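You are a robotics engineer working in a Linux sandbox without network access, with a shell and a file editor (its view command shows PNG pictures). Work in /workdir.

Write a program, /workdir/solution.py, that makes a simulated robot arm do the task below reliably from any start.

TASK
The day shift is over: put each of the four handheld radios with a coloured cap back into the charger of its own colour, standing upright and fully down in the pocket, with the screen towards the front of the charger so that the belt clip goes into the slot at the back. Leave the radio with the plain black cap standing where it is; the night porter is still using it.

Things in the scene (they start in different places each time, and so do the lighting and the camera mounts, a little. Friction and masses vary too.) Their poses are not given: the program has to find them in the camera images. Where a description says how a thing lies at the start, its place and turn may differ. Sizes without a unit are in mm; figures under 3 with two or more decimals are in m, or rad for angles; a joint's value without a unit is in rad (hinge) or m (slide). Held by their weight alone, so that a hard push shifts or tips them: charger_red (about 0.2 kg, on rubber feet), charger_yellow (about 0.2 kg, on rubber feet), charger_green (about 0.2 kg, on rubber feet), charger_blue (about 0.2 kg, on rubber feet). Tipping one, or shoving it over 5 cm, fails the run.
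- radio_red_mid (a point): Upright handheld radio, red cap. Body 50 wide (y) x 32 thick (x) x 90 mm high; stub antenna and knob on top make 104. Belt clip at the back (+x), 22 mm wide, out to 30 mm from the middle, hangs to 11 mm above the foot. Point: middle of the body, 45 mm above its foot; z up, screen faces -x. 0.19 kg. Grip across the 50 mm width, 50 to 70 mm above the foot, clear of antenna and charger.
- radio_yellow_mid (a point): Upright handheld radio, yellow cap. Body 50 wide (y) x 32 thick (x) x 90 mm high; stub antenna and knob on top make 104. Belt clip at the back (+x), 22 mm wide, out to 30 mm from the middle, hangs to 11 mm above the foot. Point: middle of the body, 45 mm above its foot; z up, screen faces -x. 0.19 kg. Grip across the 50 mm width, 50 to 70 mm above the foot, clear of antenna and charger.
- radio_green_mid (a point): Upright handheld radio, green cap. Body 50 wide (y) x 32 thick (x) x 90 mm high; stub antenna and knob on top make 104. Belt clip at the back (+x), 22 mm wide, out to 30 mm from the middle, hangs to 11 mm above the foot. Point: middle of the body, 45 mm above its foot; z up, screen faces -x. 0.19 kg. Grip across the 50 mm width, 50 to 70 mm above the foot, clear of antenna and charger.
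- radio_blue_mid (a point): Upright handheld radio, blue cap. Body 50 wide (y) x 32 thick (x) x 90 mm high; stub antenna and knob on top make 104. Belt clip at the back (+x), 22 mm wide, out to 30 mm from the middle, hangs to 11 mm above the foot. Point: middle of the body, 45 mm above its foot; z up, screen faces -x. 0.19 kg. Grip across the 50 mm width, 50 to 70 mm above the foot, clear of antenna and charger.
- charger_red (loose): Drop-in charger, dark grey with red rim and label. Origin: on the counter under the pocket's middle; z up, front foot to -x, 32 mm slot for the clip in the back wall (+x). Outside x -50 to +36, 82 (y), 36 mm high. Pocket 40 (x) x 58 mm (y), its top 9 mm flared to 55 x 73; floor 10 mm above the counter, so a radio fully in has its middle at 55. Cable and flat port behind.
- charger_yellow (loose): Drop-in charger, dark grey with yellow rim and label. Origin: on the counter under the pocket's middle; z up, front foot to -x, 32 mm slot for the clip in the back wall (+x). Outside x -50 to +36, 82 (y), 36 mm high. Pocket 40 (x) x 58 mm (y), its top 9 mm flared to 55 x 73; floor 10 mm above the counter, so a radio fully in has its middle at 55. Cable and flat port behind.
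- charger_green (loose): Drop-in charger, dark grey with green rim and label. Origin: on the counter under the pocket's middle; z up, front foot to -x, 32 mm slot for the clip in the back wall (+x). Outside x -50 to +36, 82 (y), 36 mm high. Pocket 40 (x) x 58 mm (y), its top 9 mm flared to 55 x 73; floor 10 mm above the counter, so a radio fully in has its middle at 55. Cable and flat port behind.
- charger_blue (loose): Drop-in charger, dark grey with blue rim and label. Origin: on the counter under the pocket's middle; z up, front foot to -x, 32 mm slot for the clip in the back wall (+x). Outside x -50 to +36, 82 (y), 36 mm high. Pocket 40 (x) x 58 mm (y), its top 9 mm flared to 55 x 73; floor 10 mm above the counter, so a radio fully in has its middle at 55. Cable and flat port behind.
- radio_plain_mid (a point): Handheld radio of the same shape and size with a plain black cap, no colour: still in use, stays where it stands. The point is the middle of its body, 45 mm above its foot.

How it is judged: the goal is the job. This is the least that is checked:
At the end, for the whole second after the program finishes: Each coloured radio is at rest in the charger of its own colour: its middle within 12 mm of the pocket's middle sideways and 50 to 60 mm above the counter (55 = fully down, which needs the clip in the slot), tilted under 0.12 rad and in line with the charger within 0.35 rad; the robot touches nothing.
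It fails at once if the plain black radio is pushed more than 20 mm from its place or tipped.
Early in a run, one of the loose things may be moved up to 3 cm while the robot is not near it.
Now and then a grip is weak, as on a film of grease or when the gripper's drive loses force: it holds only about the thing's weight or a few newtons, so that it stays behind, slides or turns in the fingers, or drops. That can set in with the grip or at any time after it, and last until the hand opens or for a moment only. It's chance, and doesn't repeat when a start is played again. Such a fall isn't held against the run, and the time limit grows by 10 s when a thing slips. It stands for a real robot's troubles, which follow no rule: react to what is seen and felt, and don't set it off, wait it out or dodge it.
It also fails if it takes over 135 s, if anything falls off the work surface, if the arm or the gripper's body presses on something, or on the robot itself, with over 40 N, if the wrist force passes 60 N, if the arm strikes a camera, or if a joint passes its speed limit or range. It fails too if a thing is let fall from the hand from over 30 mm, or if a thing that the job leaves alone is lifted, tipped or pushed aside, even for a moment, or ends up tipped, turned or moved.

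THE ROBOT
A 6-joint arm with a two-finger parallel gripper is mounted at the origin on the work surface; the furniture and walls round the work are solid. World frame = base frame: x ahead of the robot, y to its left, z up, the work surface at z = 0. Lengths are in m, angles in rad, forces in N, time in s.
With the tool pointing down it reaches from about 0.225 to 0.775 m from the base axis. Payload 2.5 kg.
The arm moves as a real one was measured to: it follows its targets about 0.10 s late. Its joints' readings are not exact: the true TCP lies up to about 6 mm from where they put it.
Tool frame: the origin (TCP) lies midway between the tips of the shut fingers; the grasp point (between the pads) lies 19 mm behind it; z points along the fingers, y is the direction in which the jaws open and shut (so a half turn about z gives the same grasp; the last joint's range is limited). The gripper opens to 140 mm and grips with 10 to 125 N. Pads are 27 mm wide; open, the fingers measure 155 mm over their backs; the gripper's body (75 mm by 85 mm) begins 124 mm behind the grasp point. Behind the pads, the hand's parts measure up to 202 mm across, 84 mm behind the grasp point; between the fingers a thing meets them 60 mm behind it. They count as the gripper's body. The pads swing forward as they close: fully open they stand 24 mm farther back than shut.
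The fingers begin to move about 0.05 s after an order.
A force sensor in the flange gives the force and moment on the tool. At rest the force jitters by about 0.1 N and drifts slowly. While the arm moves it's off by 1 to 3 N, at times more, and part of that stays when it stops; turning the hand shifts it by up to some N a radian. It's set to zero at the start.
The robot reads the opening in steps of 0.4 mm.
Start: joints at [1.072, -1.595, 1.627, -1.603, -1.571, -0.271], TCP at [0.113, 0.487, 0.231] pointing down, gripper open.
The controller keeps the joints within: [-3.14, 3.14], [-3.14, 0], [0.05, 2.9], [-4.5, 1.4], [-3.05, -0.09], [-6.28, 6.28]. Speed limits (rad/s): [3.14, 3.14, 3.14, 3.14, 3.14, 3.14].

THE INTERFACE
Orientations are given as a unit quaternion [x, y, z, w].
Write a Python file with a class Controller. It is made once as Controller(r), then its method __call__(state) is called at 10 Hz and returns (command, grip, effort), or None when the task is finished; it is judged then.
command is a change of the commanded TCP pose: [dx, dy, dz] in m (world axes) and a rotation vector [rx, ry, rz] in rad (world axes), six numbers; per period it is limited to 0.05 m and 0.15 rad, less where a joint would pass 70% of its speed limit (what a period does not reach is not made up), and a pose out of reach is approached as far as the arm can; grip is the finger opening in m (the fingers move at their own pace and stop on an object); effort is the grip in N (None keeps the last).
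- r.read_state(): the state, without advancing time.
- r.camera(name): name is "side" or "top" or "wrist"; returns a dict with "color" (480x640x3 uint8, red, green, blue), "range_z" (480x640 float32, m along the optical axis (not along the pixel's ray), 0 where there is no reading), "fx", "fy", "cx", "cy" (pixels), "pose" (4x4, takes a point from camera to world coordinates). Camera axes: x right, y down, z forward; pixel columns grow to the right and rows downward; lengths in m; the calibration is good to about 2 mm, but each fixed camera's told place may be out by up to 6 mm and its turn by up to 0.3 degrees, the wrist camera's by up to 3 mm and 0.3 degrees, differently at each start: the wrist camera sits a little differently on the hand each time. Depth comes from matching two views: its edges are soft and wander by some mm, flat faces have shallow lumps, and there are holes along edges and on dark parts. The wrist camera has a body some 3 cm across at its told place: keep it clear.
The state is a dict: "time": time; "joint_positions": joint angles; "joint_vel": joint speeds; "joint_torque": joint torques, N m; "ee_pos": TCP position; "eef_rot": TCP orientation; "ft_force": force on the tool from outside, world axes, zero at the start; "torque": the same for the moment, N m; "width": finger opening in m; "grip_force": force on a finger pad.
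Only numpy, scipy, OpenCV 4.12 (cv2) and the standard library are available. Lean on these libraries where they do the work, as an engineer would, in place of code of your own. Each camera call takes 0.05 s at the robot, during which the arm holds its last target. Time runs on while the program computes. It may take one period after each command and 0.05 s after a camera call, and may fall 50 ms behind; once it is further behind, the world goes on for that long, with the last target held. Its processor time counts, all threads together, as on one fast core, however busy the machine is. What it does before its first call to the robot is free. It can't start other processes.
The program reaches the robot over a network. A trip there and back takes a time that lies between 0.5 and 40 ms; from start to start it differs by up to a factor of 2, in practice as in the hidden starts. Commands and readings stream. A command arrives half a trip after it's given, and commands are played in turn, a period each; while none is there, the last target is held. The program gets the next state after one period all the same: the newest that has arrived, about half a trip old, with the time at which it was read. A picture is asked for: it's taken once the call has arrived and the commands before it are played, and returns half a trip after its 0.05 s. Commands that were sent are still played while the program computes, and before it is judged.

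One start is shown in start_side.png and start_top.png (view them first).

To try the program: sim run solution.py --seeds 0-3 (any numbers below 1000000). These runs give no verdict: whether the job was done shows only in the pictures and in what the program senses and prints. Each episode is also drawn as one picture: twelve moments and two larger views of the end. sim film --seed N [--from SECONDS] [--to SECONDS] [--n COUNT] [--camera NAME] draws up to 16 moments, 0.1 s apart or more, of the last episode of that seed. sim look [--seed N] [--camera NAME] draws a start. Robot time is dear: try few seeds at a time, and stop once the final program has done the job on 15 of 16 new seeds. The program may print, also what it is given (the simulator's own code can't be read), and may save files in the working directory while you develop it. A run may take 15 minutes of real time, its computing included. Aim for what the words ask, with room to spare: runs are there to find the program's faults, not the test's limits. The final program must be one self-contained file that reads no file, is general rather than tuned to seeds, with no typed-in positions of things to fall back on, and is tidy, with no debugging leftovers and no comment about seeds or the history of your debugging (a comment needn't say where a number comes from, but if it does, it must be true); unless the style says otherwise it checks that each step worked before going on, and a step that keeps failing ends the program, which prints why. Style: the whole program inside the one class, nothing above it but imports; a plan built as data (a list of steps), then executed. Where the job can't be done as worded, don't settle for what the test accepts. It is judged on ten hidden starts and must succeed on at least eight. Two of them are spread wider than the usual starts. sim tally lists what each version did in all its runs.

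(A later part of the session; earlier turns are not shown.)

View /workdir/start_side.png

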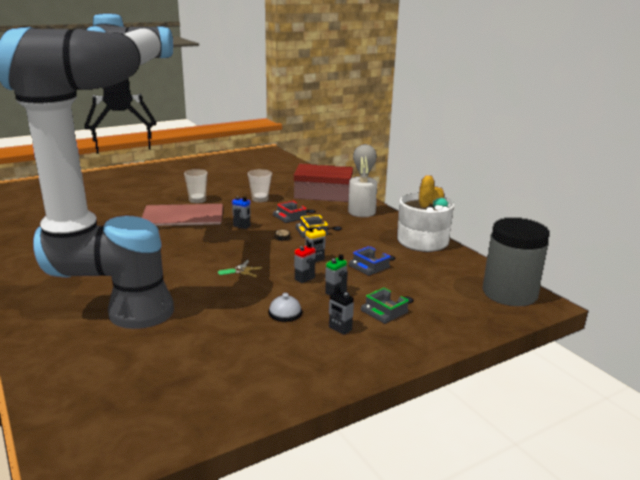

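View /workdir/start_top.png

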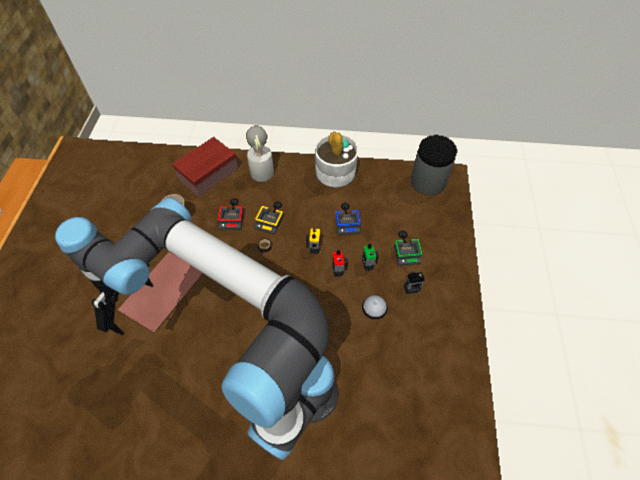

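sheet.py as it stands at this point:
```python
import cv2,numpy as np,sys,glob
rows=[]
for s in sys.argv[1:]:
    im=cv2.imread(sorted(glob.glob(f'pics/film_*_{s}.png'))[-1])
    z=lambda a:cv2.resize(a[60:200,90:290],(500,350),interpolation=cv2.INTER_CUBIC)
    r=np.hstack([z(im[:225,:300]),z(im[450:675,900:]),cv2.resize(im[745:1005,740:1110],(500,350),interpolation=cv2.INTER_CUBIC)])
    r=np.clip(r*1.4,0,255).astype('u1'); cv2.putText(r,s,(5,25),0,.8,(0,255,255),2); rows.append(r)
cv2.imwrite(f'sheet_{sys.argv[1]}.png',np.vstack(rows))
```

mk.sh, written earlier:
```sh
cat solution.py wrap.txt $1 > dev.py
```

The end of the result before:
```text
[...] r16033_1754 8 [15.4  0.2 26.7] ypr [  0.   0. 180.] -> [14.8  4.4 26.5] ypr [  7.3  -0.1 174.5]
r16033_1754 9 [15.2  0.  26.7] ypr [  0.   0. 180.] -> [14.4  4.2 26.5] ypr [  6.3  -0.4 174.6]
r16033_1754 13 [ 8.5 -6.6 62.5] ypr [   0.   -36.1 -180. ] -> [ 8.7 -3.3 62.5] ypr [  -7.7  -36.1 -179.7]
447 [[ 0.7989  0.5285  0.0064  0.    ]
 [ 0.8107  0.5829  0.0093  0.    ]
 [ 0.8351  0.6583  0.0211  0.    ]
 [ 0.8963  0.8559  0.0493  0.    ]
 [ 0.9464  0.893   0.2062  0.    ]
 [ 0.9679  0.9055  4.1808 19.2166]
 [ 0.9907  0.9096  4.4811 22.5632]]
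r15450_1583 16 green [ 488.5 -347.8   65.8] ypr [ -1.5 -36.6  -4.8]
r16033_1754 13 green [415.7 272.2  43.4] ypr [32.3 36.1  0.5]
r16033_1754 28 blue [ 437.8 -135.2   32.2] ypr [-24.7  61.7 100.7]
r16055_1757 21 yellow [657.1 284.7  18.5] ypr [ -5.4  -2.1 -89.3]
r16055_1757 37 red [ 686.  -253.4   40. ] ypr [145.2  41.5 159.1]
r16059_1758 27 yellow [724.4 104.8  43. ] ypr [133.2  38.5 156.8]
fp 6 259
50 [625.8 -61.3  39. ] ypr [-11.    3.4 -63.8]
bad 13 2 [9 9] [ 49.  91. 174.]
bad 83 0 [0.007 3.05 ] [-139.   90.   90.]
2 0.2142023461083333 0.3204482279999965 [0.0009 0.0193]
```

```bash
cd /workdir; sed -n 1,96p solution.py; awk 'length>100' solution.py; python3 - <<'E'
import re
s=open('/workdir/solution.py').read()
print([n for n in re.findall(r'def (\w+)',s)+re.findall(r'^    ([A-Z_]+) =',s,re.M) if len(re.findall(r'\b'+n+r'\b',s))<2])
E
md5sum solution.py; sim run solution.py --seeds 200-207
```

```text
import contextlib
import itertools
from types import SimpleNamespace

import cv2
import numpy as np
from scipy import ndimage, sparse
from scipy.optimize import least_squares
from scipy.sparse.csgraph import dijkstra
from scipy.spatial.transform import Rotation, Slerp
from scipy.stats import qmc


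class Controller:
    """Puts each radio with a coloured cap into the charger of its colour.

    Radios and chargers are found by fitting their shapes to wrist camera pictures. All else is
    an obstacle in a height map. A radio that slips is set down and gripped anew; one that has
    fallen over is stood up first. Poses are 4x4 matrices in the world frame, lengths in m.
    """

    class Setback(Exception):
        """A step did not work; the message says why."""

    class Blocked(Setback):
        """A radio cannot be gripped for now."""

    PERIOD = 0.1
    MAX_SETBACKS = 7
    MAX_GRIPS = 10
    STOW_STEPS = ("locate", "pick", "insert", "check")

    # Lower and upper HSV bounds; the last pair of each colour is for glare.
    COLOURS = {
        "red": [((0, 140, 50), (5, 255, 255)), ((172, 140, 50), (180, 255, 255)),
                ((0, 60, 215), (6, 255, 255))],
        "yellow": [((23, 105, 90), (36, 255, 255)), ((20, 180, 70), (23, 255, 255)),
                   ((24, 52, 235), (36, 255, 255))],
        "green": [((50, 100, 40), (80, 255, 255)), ((50, 50, 215), (85, 255, 255))],
        "blue": [((100, 125, 45), (119, 255, 255)), ((86, 58, 220), (119, 255, 255))],
    }

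    # Radio, about the middle of its body: lower and upper corner of each part.
    RADIO_PARTS = np.array([
        [[-16, -25, -45], [16, 25, 45]],    # body
        [[26, -11, -34], [30, 11, 24]],     # clip
        [[14, -10, 14], [28, 10, 23]],      # root of the clip
        [[-6, 8, 43], [6, 20, 59]],         # antenna
        [[-6, -18, 43], [6, -6, 54]],       # knob
    ]) / 1000
    CAP = np.array([[-16, -25, 30], [16, 25, 45]]) / 1000
    EDGE_RADIUS = 0.002
    HALF_HEIGHT = 0.045

    # Charger, about its origin.
    RIM_HALF = np.array([0.032, 0.041])
    RIM_WIDTH = 0.0045
    RIM_HEIGHT = 0.036
    SEAT_HEIGHT = 0.055

    # Hand.
    EFFORT = 20.0
    PAD_DEPTH = 0.019
    FULL_OPENING = 0.14
    RELEASE_PLAY = 0.018
    SQUEEZE = 0.006             # small, so the fingers do not snap onto a radio that slips out

    # Motion: speeds are (m/s, rad/s).
    FAST = (0.32, 1.4)
    CARRY = (0.2, 1.3)
    NEAR = (0.1, 0.6)
    GENTLE = (0.03, 0.3)
    CREEP = (0.008, 0.1)
    TRAVEL_HEIGHT = 0.14
    CARRY_HEIGHT = 0.068        # of the radio's foot; the fingertips then clear a dropped radio
    TRAVEL_MARGIN = 0.02

    # Height map.
    CELL = 0.004
    MAP_ORIGIN = np.array([-0.1, -0.8])
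    MAP_SHAPE = (276, 402)
    TALL = 0.045

    UP = np.array([0.0, 0.0, 1.0])

    # ------------------------------------------------------------------ plan

    def __init__(self, r):
        cv2.setNumThreads(1)
        self.r = r
        self.radio_model = self.sample_radio()
        self.charger_model = self.sample_charger()
        self.grasps = self.list_grasps()
        self.attitudes = self.list_attitudes()
        self.nudges = [self.list_nudges(0.006, 0.22), self.list_nudges(0.003, 0.1)]
        self.heights = np.zeros(self.MAP_SHAPE, np.float32)
['__init__', '__call__']
f626beb55041b837875d4a0189795a34  solution.py
seed 200: ran (59.09 s, 0.23 s of it while the program computed)
  peaks (forces smoothed over 0.04 s; joint_speed as a share of its limit): {'wrist_N': 9.19, 'joint_speed': 0.46}
  printed:
    57.7 s: all four radios are in their chargers
seed 201: ran (57.92 s, 0.17 s of it while the program computed)
  peaks (forces smoothed over 0.04 s; joint_speed as a share of its limit): {'wrist_N': 8.36, 'joint_speed': 0.44}
  printed:
    56.5 s: all four radios are in their chargers
seed 202: ran (54.7 s, 0.21 s of it while the program computed)
  peaks (forces smoothed over 0.04 s; joint_speed as a share of its limit): {'wrist_N': 8.0, 'joint_speed': 0.46}
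  printed:
    53.3 s: all four radios are in their chargers
seed 203: ran (75.97 s, 0.57 s of it while the program computed)
  peaks (forces smoothed over 0.04 s; joint_speed as a share of its limit): {'wrist_N': 11.45, 'joint_speed': 0.46}
  printed:
    12.7 s, insert yellow: the radio has dropped
    19.5 s, insert yellow: the radio slips in the fingers
    74.6 s: all four radios are in their chargers
seed 204: ran (62.51 s, 0.2 s of it while the program computed)
  peaks (forces smoothed over 0.04 s; joint_speed as a share of its limit): {'wrist_N': 7.33, 'joint_speed': 0.41}
  printed:
    61.1 s: all four radios are in their chargers
seed 205: ran (70.63 s, 0.18 s of it while the program computed)
  peaks (forces smoothed over 0.04 s; joint_speed as a share of its limit): {'wrist_N': 8.19, 'joint_speed': 0.46}
  printed:
    56.2 s, insert yellow: the radio has dropped
    69.3 s: all four radios are in their chargers
seed 206: ran (65.75 s, 0.66 s of it while the program computed)
  peaks (forces smoothed over 0.04 s; joint_speed as a share of its limit): {'wrist_N': 8.82, 'joint_speed': 0.47}
  printed:
    64.4 s: all four radios are in their chargers
seed 207: ran (68.38 s, 0.3 s of it while the program computed)
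  peaks (forces smoothed over 0.04 s; joint_speed as a share of its limit): {'wrist_N': 8.35, 'joint_speed': 0.48}
  printed:
    67.0 s: all four radios are in their chargers
seed 200 drawn, picture: /workdir/pics/film_40_200.png
seed 201 drawn, picture: /workdir/pics/film_40_201.png
seed 202 drawn, picture: /workdir/pics/film_40_202.png
seed 203 drawn, picture: /workdir/pics/film_40_203.png
seed 204 drawn, picture: /workdir/pics/film_40_204.png
seed 205 drawn, picture: /workdir/pics/film_40_205.png
seed 206 drawn, picture: /workdir/pics/film_40_206.png
seed 207 drawn, picture: /workdir/pics/film_40_207.png
8 run
```

```bash
cd /workdir; sim run solution.py --seeds 208-215; for a in 200 204 208 212; do python3 sheet.py $a $((a+1)) $((a+2)) $((a+3)); done; sim film --seed 203 --from 11.8 --to 21 --n 16 --camera wrist; sim film --seed 205 --from 55.4 --to 57.5 --n 12 --camera side
```

View /workdir/sheet_200.png

View /workdir/sheet_204.png

View /workdir/sheet_208.png

View /workdir/sheet_212.png

```text
seed 208: ran (58.08 s, 0.28 s of it while the program computed)
  peaks (forces smoothed over 0.04 s; joint_speed as a share of its limit): {'wrist_N': 11.05, 'joint_speed': 0.41}
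  printed:
    56.7 s: all four radios are in their chargers
seed 209: ran (59.29 s, 0.38 s of it while the program computed)
  peaks (forces smoothed over 0.04 s; joint_speed as a share of its limit): {'wrist_N': 6.83, 'joint_speed': 0.41}
  printed:
    57.9 s: all four radios are in their chargers
seed 210: ran (57.27 s, 0.35 s of it while the program computed)
  peaks (forces smoothed over 0.04 s; joint_speed as a share of its limit): {'wrist_N': 24.54, 'joint_speed': 0.39}
  printed:
    55.8 s: all four radios are in their chargers
seed 211: ran (63.28 s, 0.29 s of it while the program computed)
  peaks (forces smoothed over 0.04 s; joint_speed as a share of its limit): {'wrist_N': 6.26, 'joint_speed': 0.45}
  printed:
    38.1 s, pick blue: the radio stayed behind
    61.9 s: all four radios are in their chargers
seed 212: ran (58.6 s, 0.52 s of it while the program computed)
  peaks (forces smoothed over 0.04 s; joint_speed as a share of its limit): {'wrist_N': 9.92, 'joint_speed': 0.42}
  printed:
    57.2 s: all four radios are in their chargers
seed 213: ran (64.33 s, 0.38 s of it while the program computed)
  peaks (forces smoothed over 0.04 s; joint_speed as a share of its limit): {'wrist_N': 8.34, 'joint_speed': 0.46}
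  printed:
    63.0 s: all four radios are in their chargers
seed 214: ran (57.5 s, 0.36 s of it while the program computed)
  peaks (forces smoothed over 0.04 s; joint_speed as a share of its limit): {'wrist_N': 10.2, 'joint_speed': 0.49}
  printed:
    56.1 s: all four radios are in their chargers
seed 215: ran (57.64 s, 0.28 s of it while the program computed)
  peaks (forces smoothed over 0.04 s; joint_speed as a share of its limit): {'wrist_N': 11.85, 'joint_speed': 0.46}
  printed:
    56.3 s: all four radios are in their chargers
seed 208 drawn, picture: /workdir/pics/film_48_208.png
seed 209 drawn, picture: /workdir/pics/film_48_209.png
seed 210 drawn, picture: /workdir/pics/film_48_210.png
seed 211 drawn, picture: /workdir/pics/film_48_211.png
seed 212 drawn, picture: /workdir/pics/film_48_212.png
seed 213 drawn, picture: /workdir/pics/film_48_213.png
seed 214 drawn, picture: /workdir/pics/film_48_214.png
seed 215 drawn, picture: /workdir/pics/film_48_215.png
8 run
picture: /workdir/pics/part_1_203.png
picture: /workdir/pics/part_2_205.png
```

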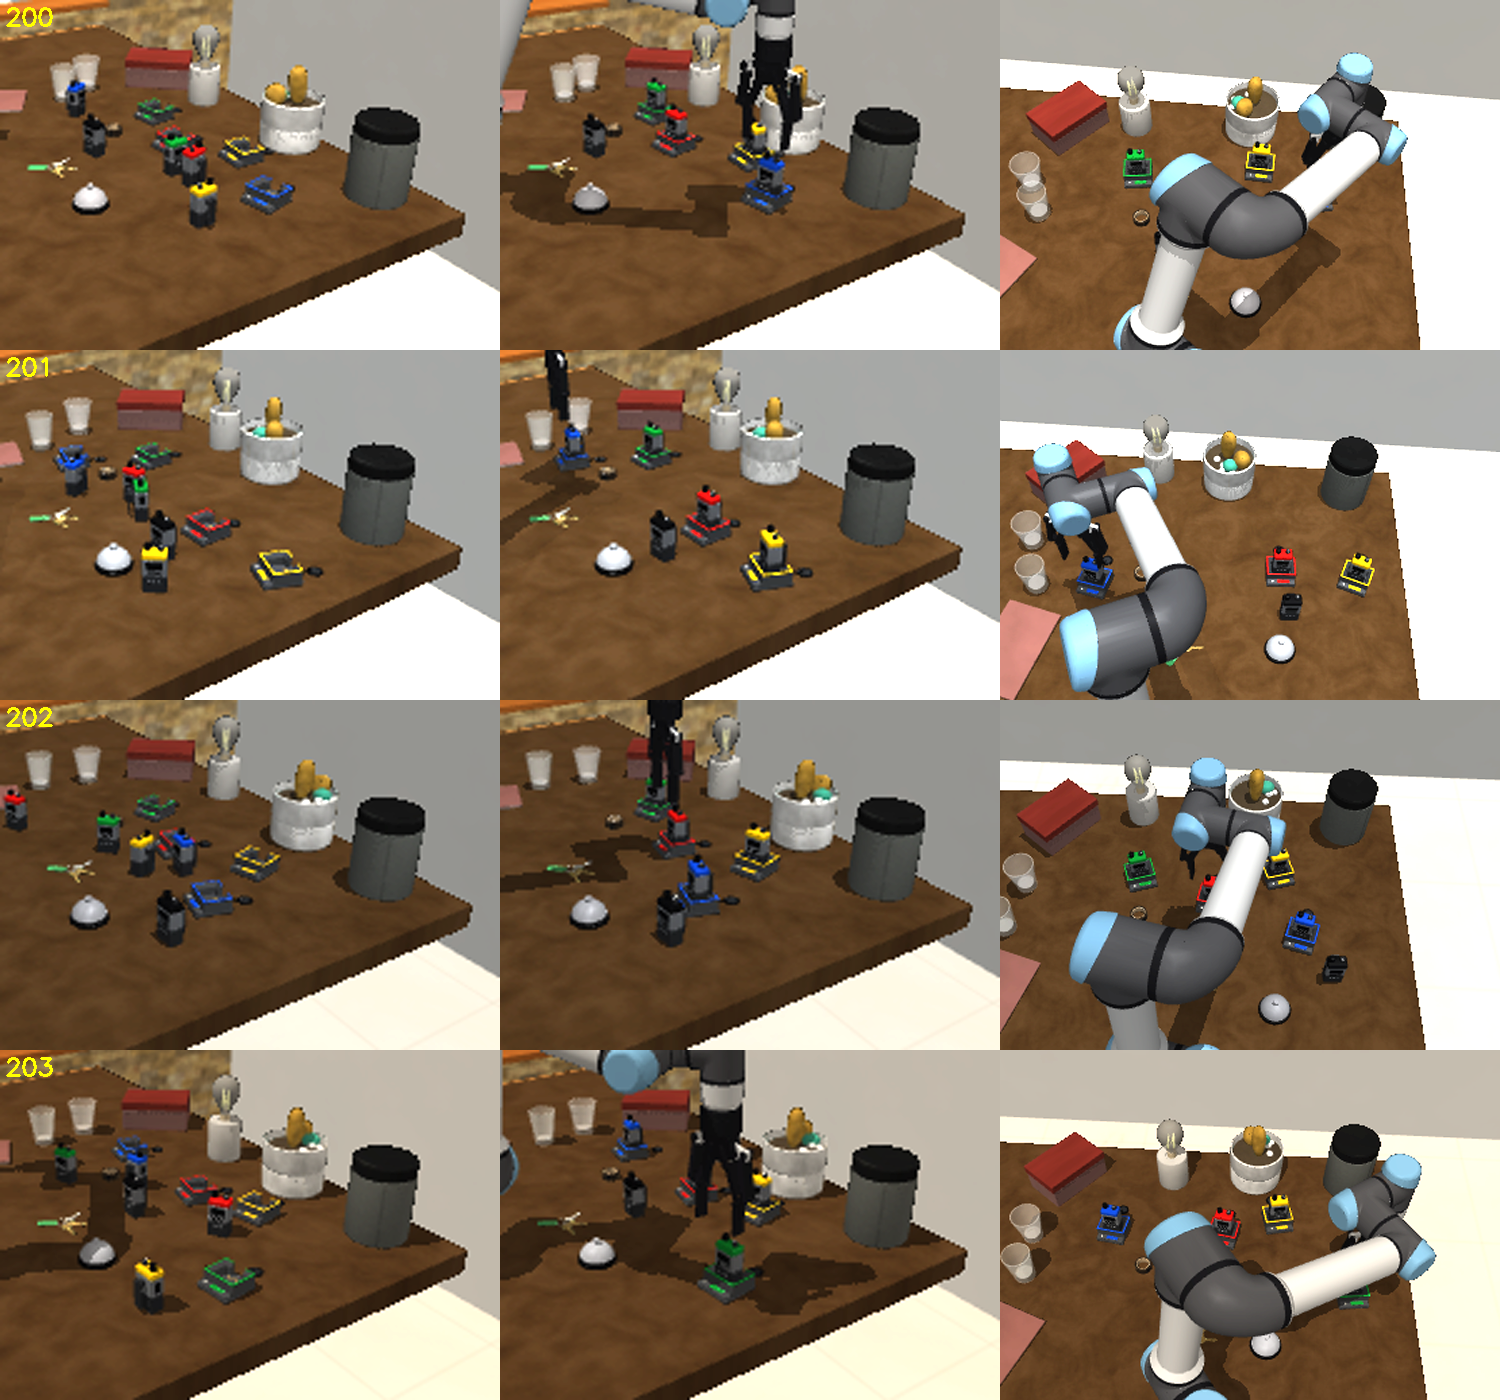

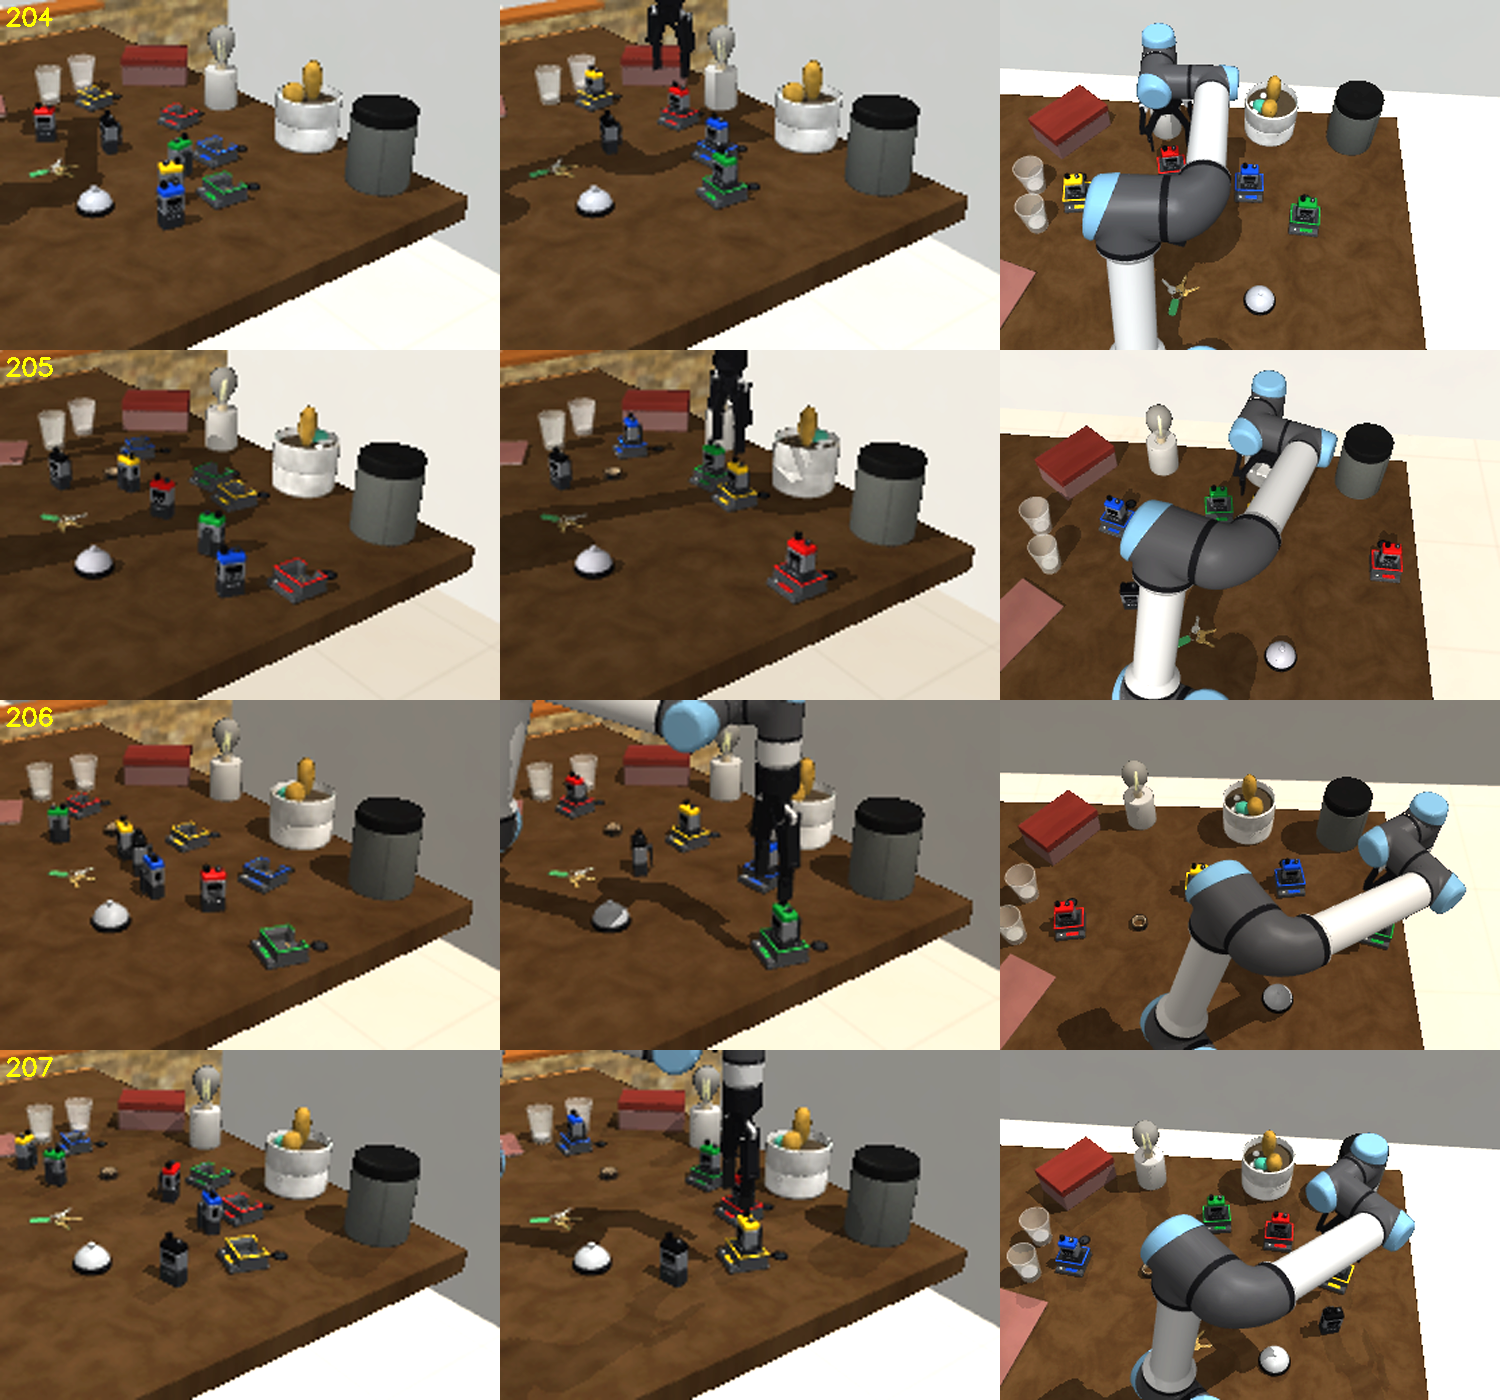

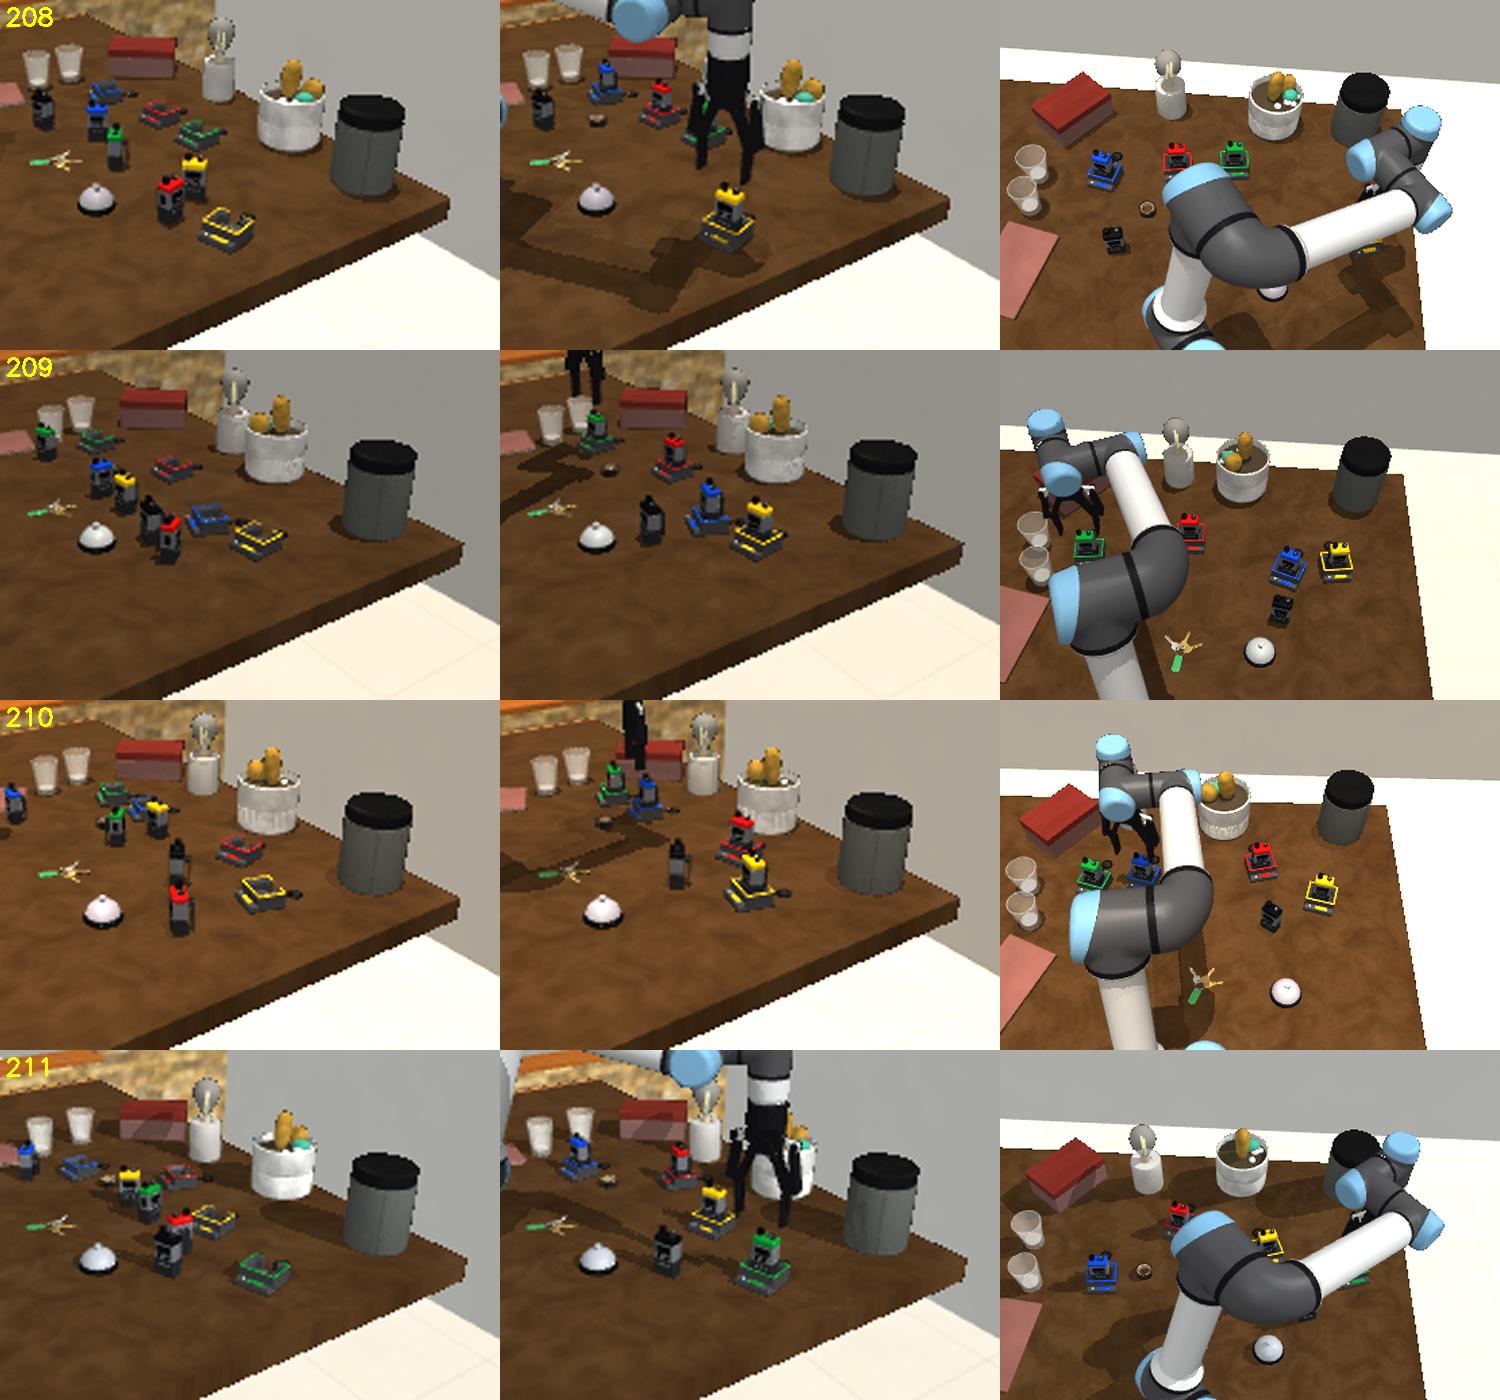

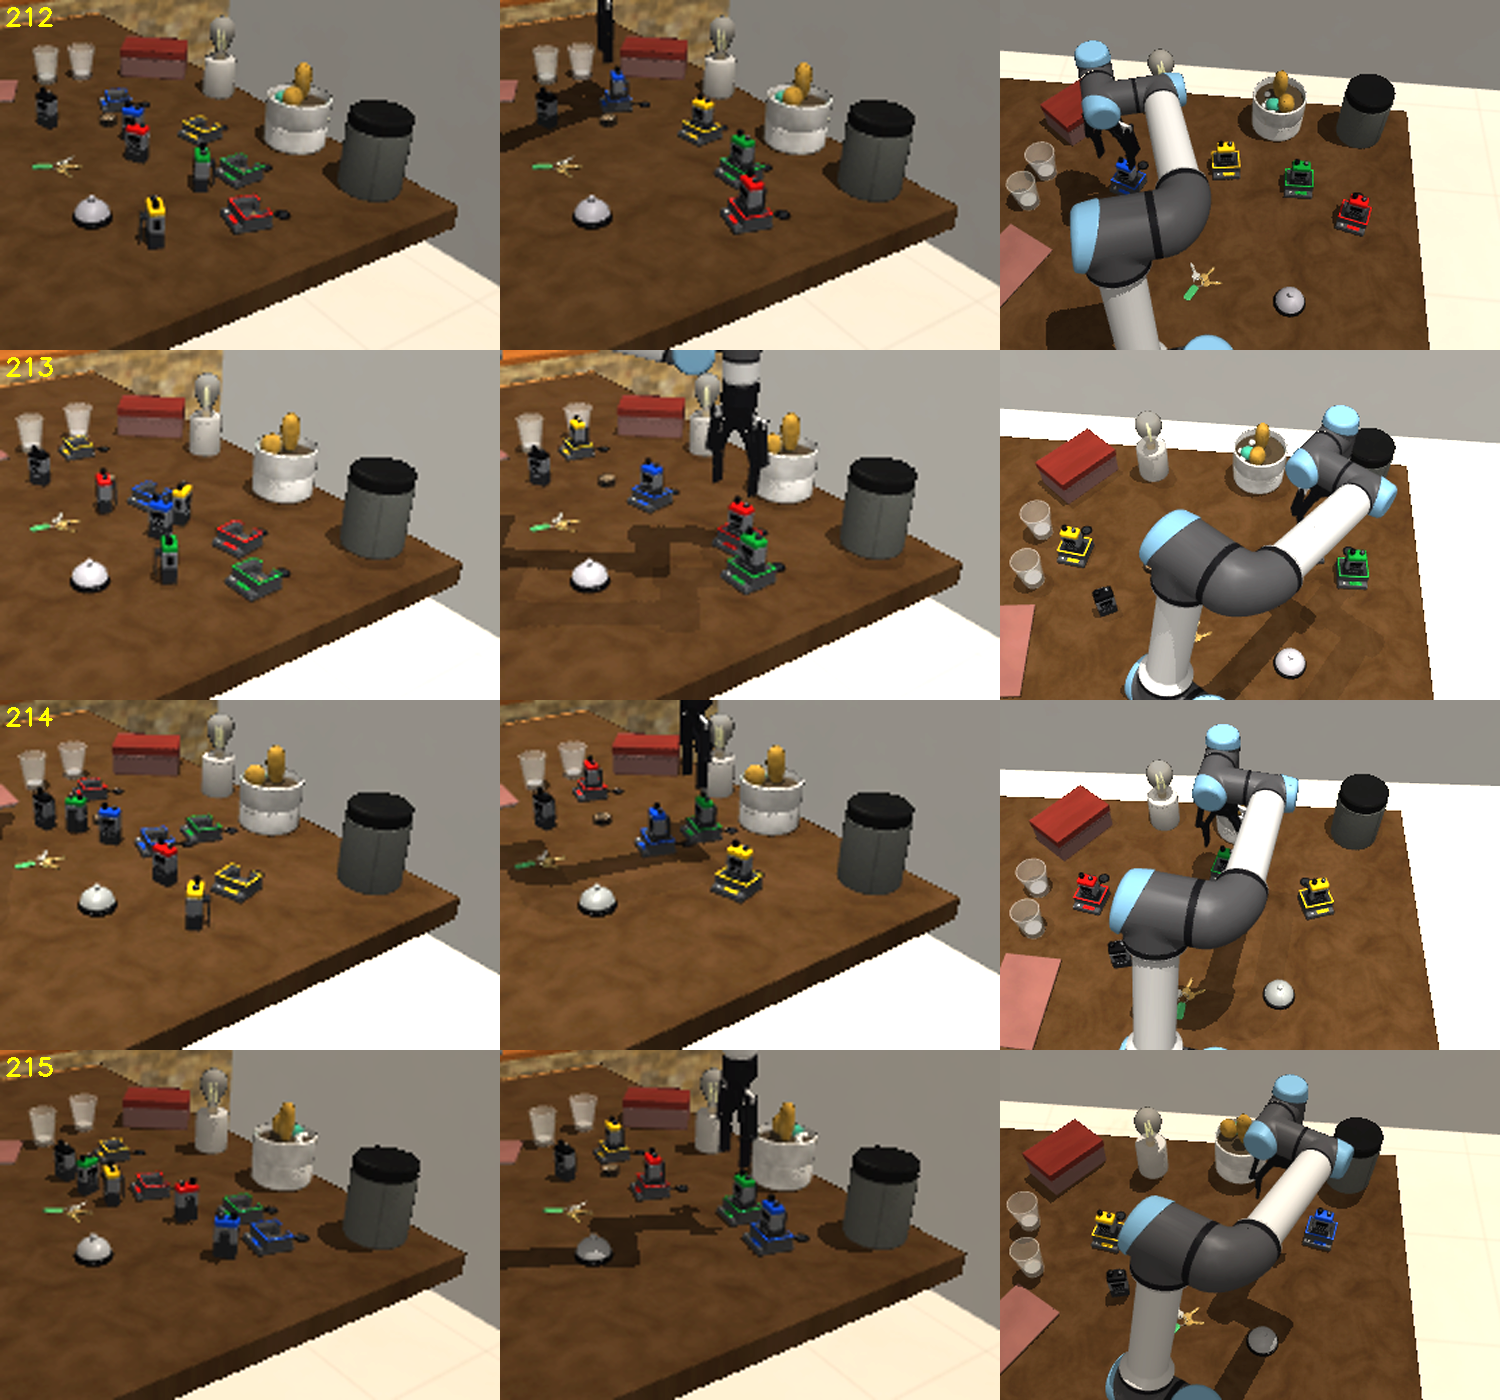

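View /workdir/pics/part_1_203.png

View /workdir/pics/part_2_205.png

```bash
cd /workdir; md5sum solution.py; sim tally; mkdir -p dev_files; mv d *.txt *.png ex1.py ex2.py g?.py u.py off.py vis.py dbg.py lg.py ph.py ed.py syn.py cov.py col.py col2.py hf.py fp.py sheet.py dev.py mk.sh dev_files/; mv dev_files/start_*.png .; rm -rf __pycache__; ls
```

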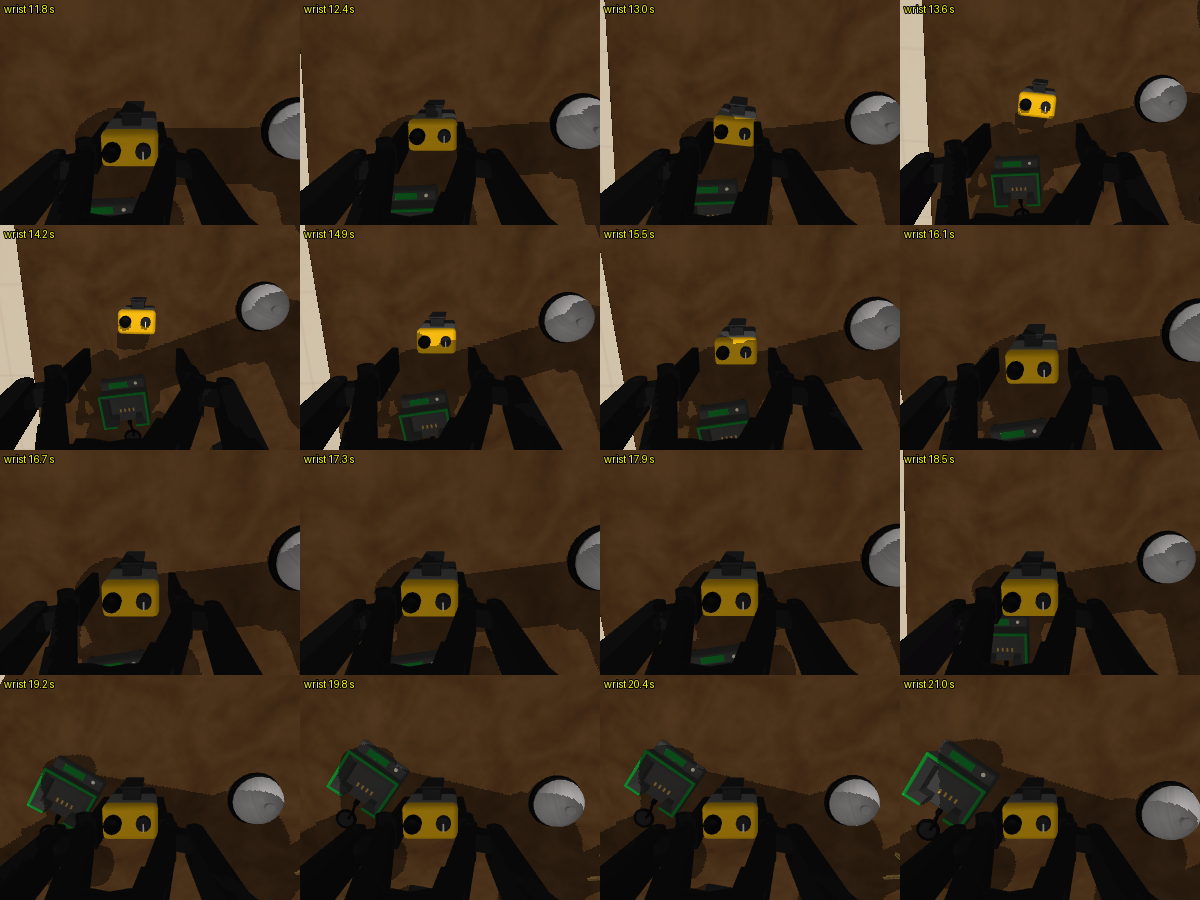

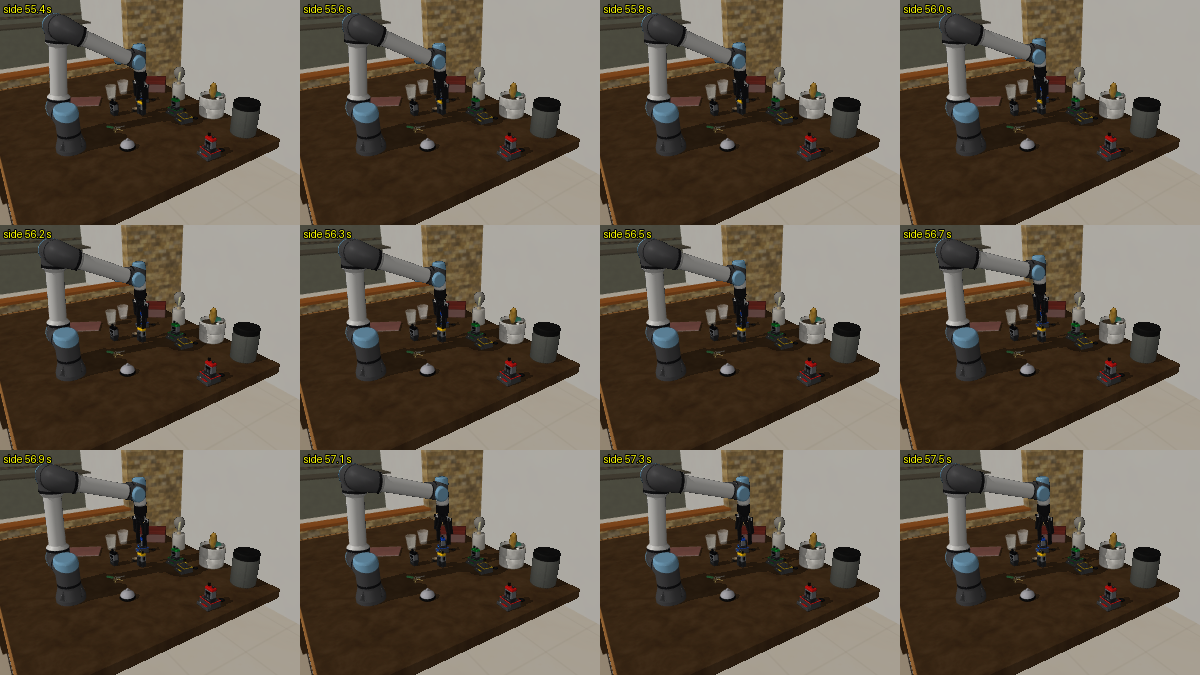

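```text
f626beb55041b837875d4a0189795a34  solution.py
versions 1-4: 6 runs
version 5, dev.py: 4 runs, on seeds 3-6; peak wrist force 12 N, highest fall 0 mm, largest shift of a thing to be left alone 0 mm
version 6, dev.py: 2 runs, on seeds 7-8; peak wrist force 47 N, highest fall 41 mm, largest shift of a thing to be left alone 0 mm
version 7, dev.py: 3 runs, on seeds 8-10; peak wrist force 24 N, highest fall 55 mm, largest shift of a thing to be left alone 0 mm
version 8, dev.py: 2 runs, on seeds 11-12; peak wrist force 20 N, highest fall 5 mm, largest shift of a thing to be left alone 0 mm
version 9, dev.py: 2 runs, on seeds 13-14; peak wrist force 16 N, highest fall 4 mm, largest shift of a thing to be left alone 0 mm
version 10, dev.py: 1 runs, on seeds 13; peak wrist force 14 N, highest fall 0 mm, largest shift of a thing to be left alone 0 mm
version 11, dev.py: 1 runs, on seeds 13; peak wrist force 4 N, highest fall 0 mm, largest shift of a thing to be left alone 0 mm
version 12, dev.py: 1 runs, on seeds 13; peak wrist force 4 N, highest fall 6 mm, largest shift of a thing to be left alone 0 mm
version 13, dev.py: 1 runs, on seeds 13; peak wrist force 13 N, highest fall 6 mm, largest shift of a thing to be left alone 0 mm
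version 14, dev.py: 1 runs, on seeds 13; peak wrist force 12 N, highest fall 4 mm, largest shift of a thing to be left alone 0 mm
version 15, solution.py: 8 runs, on seeds 100-107; peak wrist force 16 N, highest fall 0 mm, largest shift of a thing to be left alone 0 mm
version 16, solution.py as it stands: 16 runs, on seeds 200-215; peak wrist force 24 N, highest fall 0 mm, largest shift of a thing to be left alone 0 mm
dev_files
pics
solution.py
start_side.png
start_top.png
```

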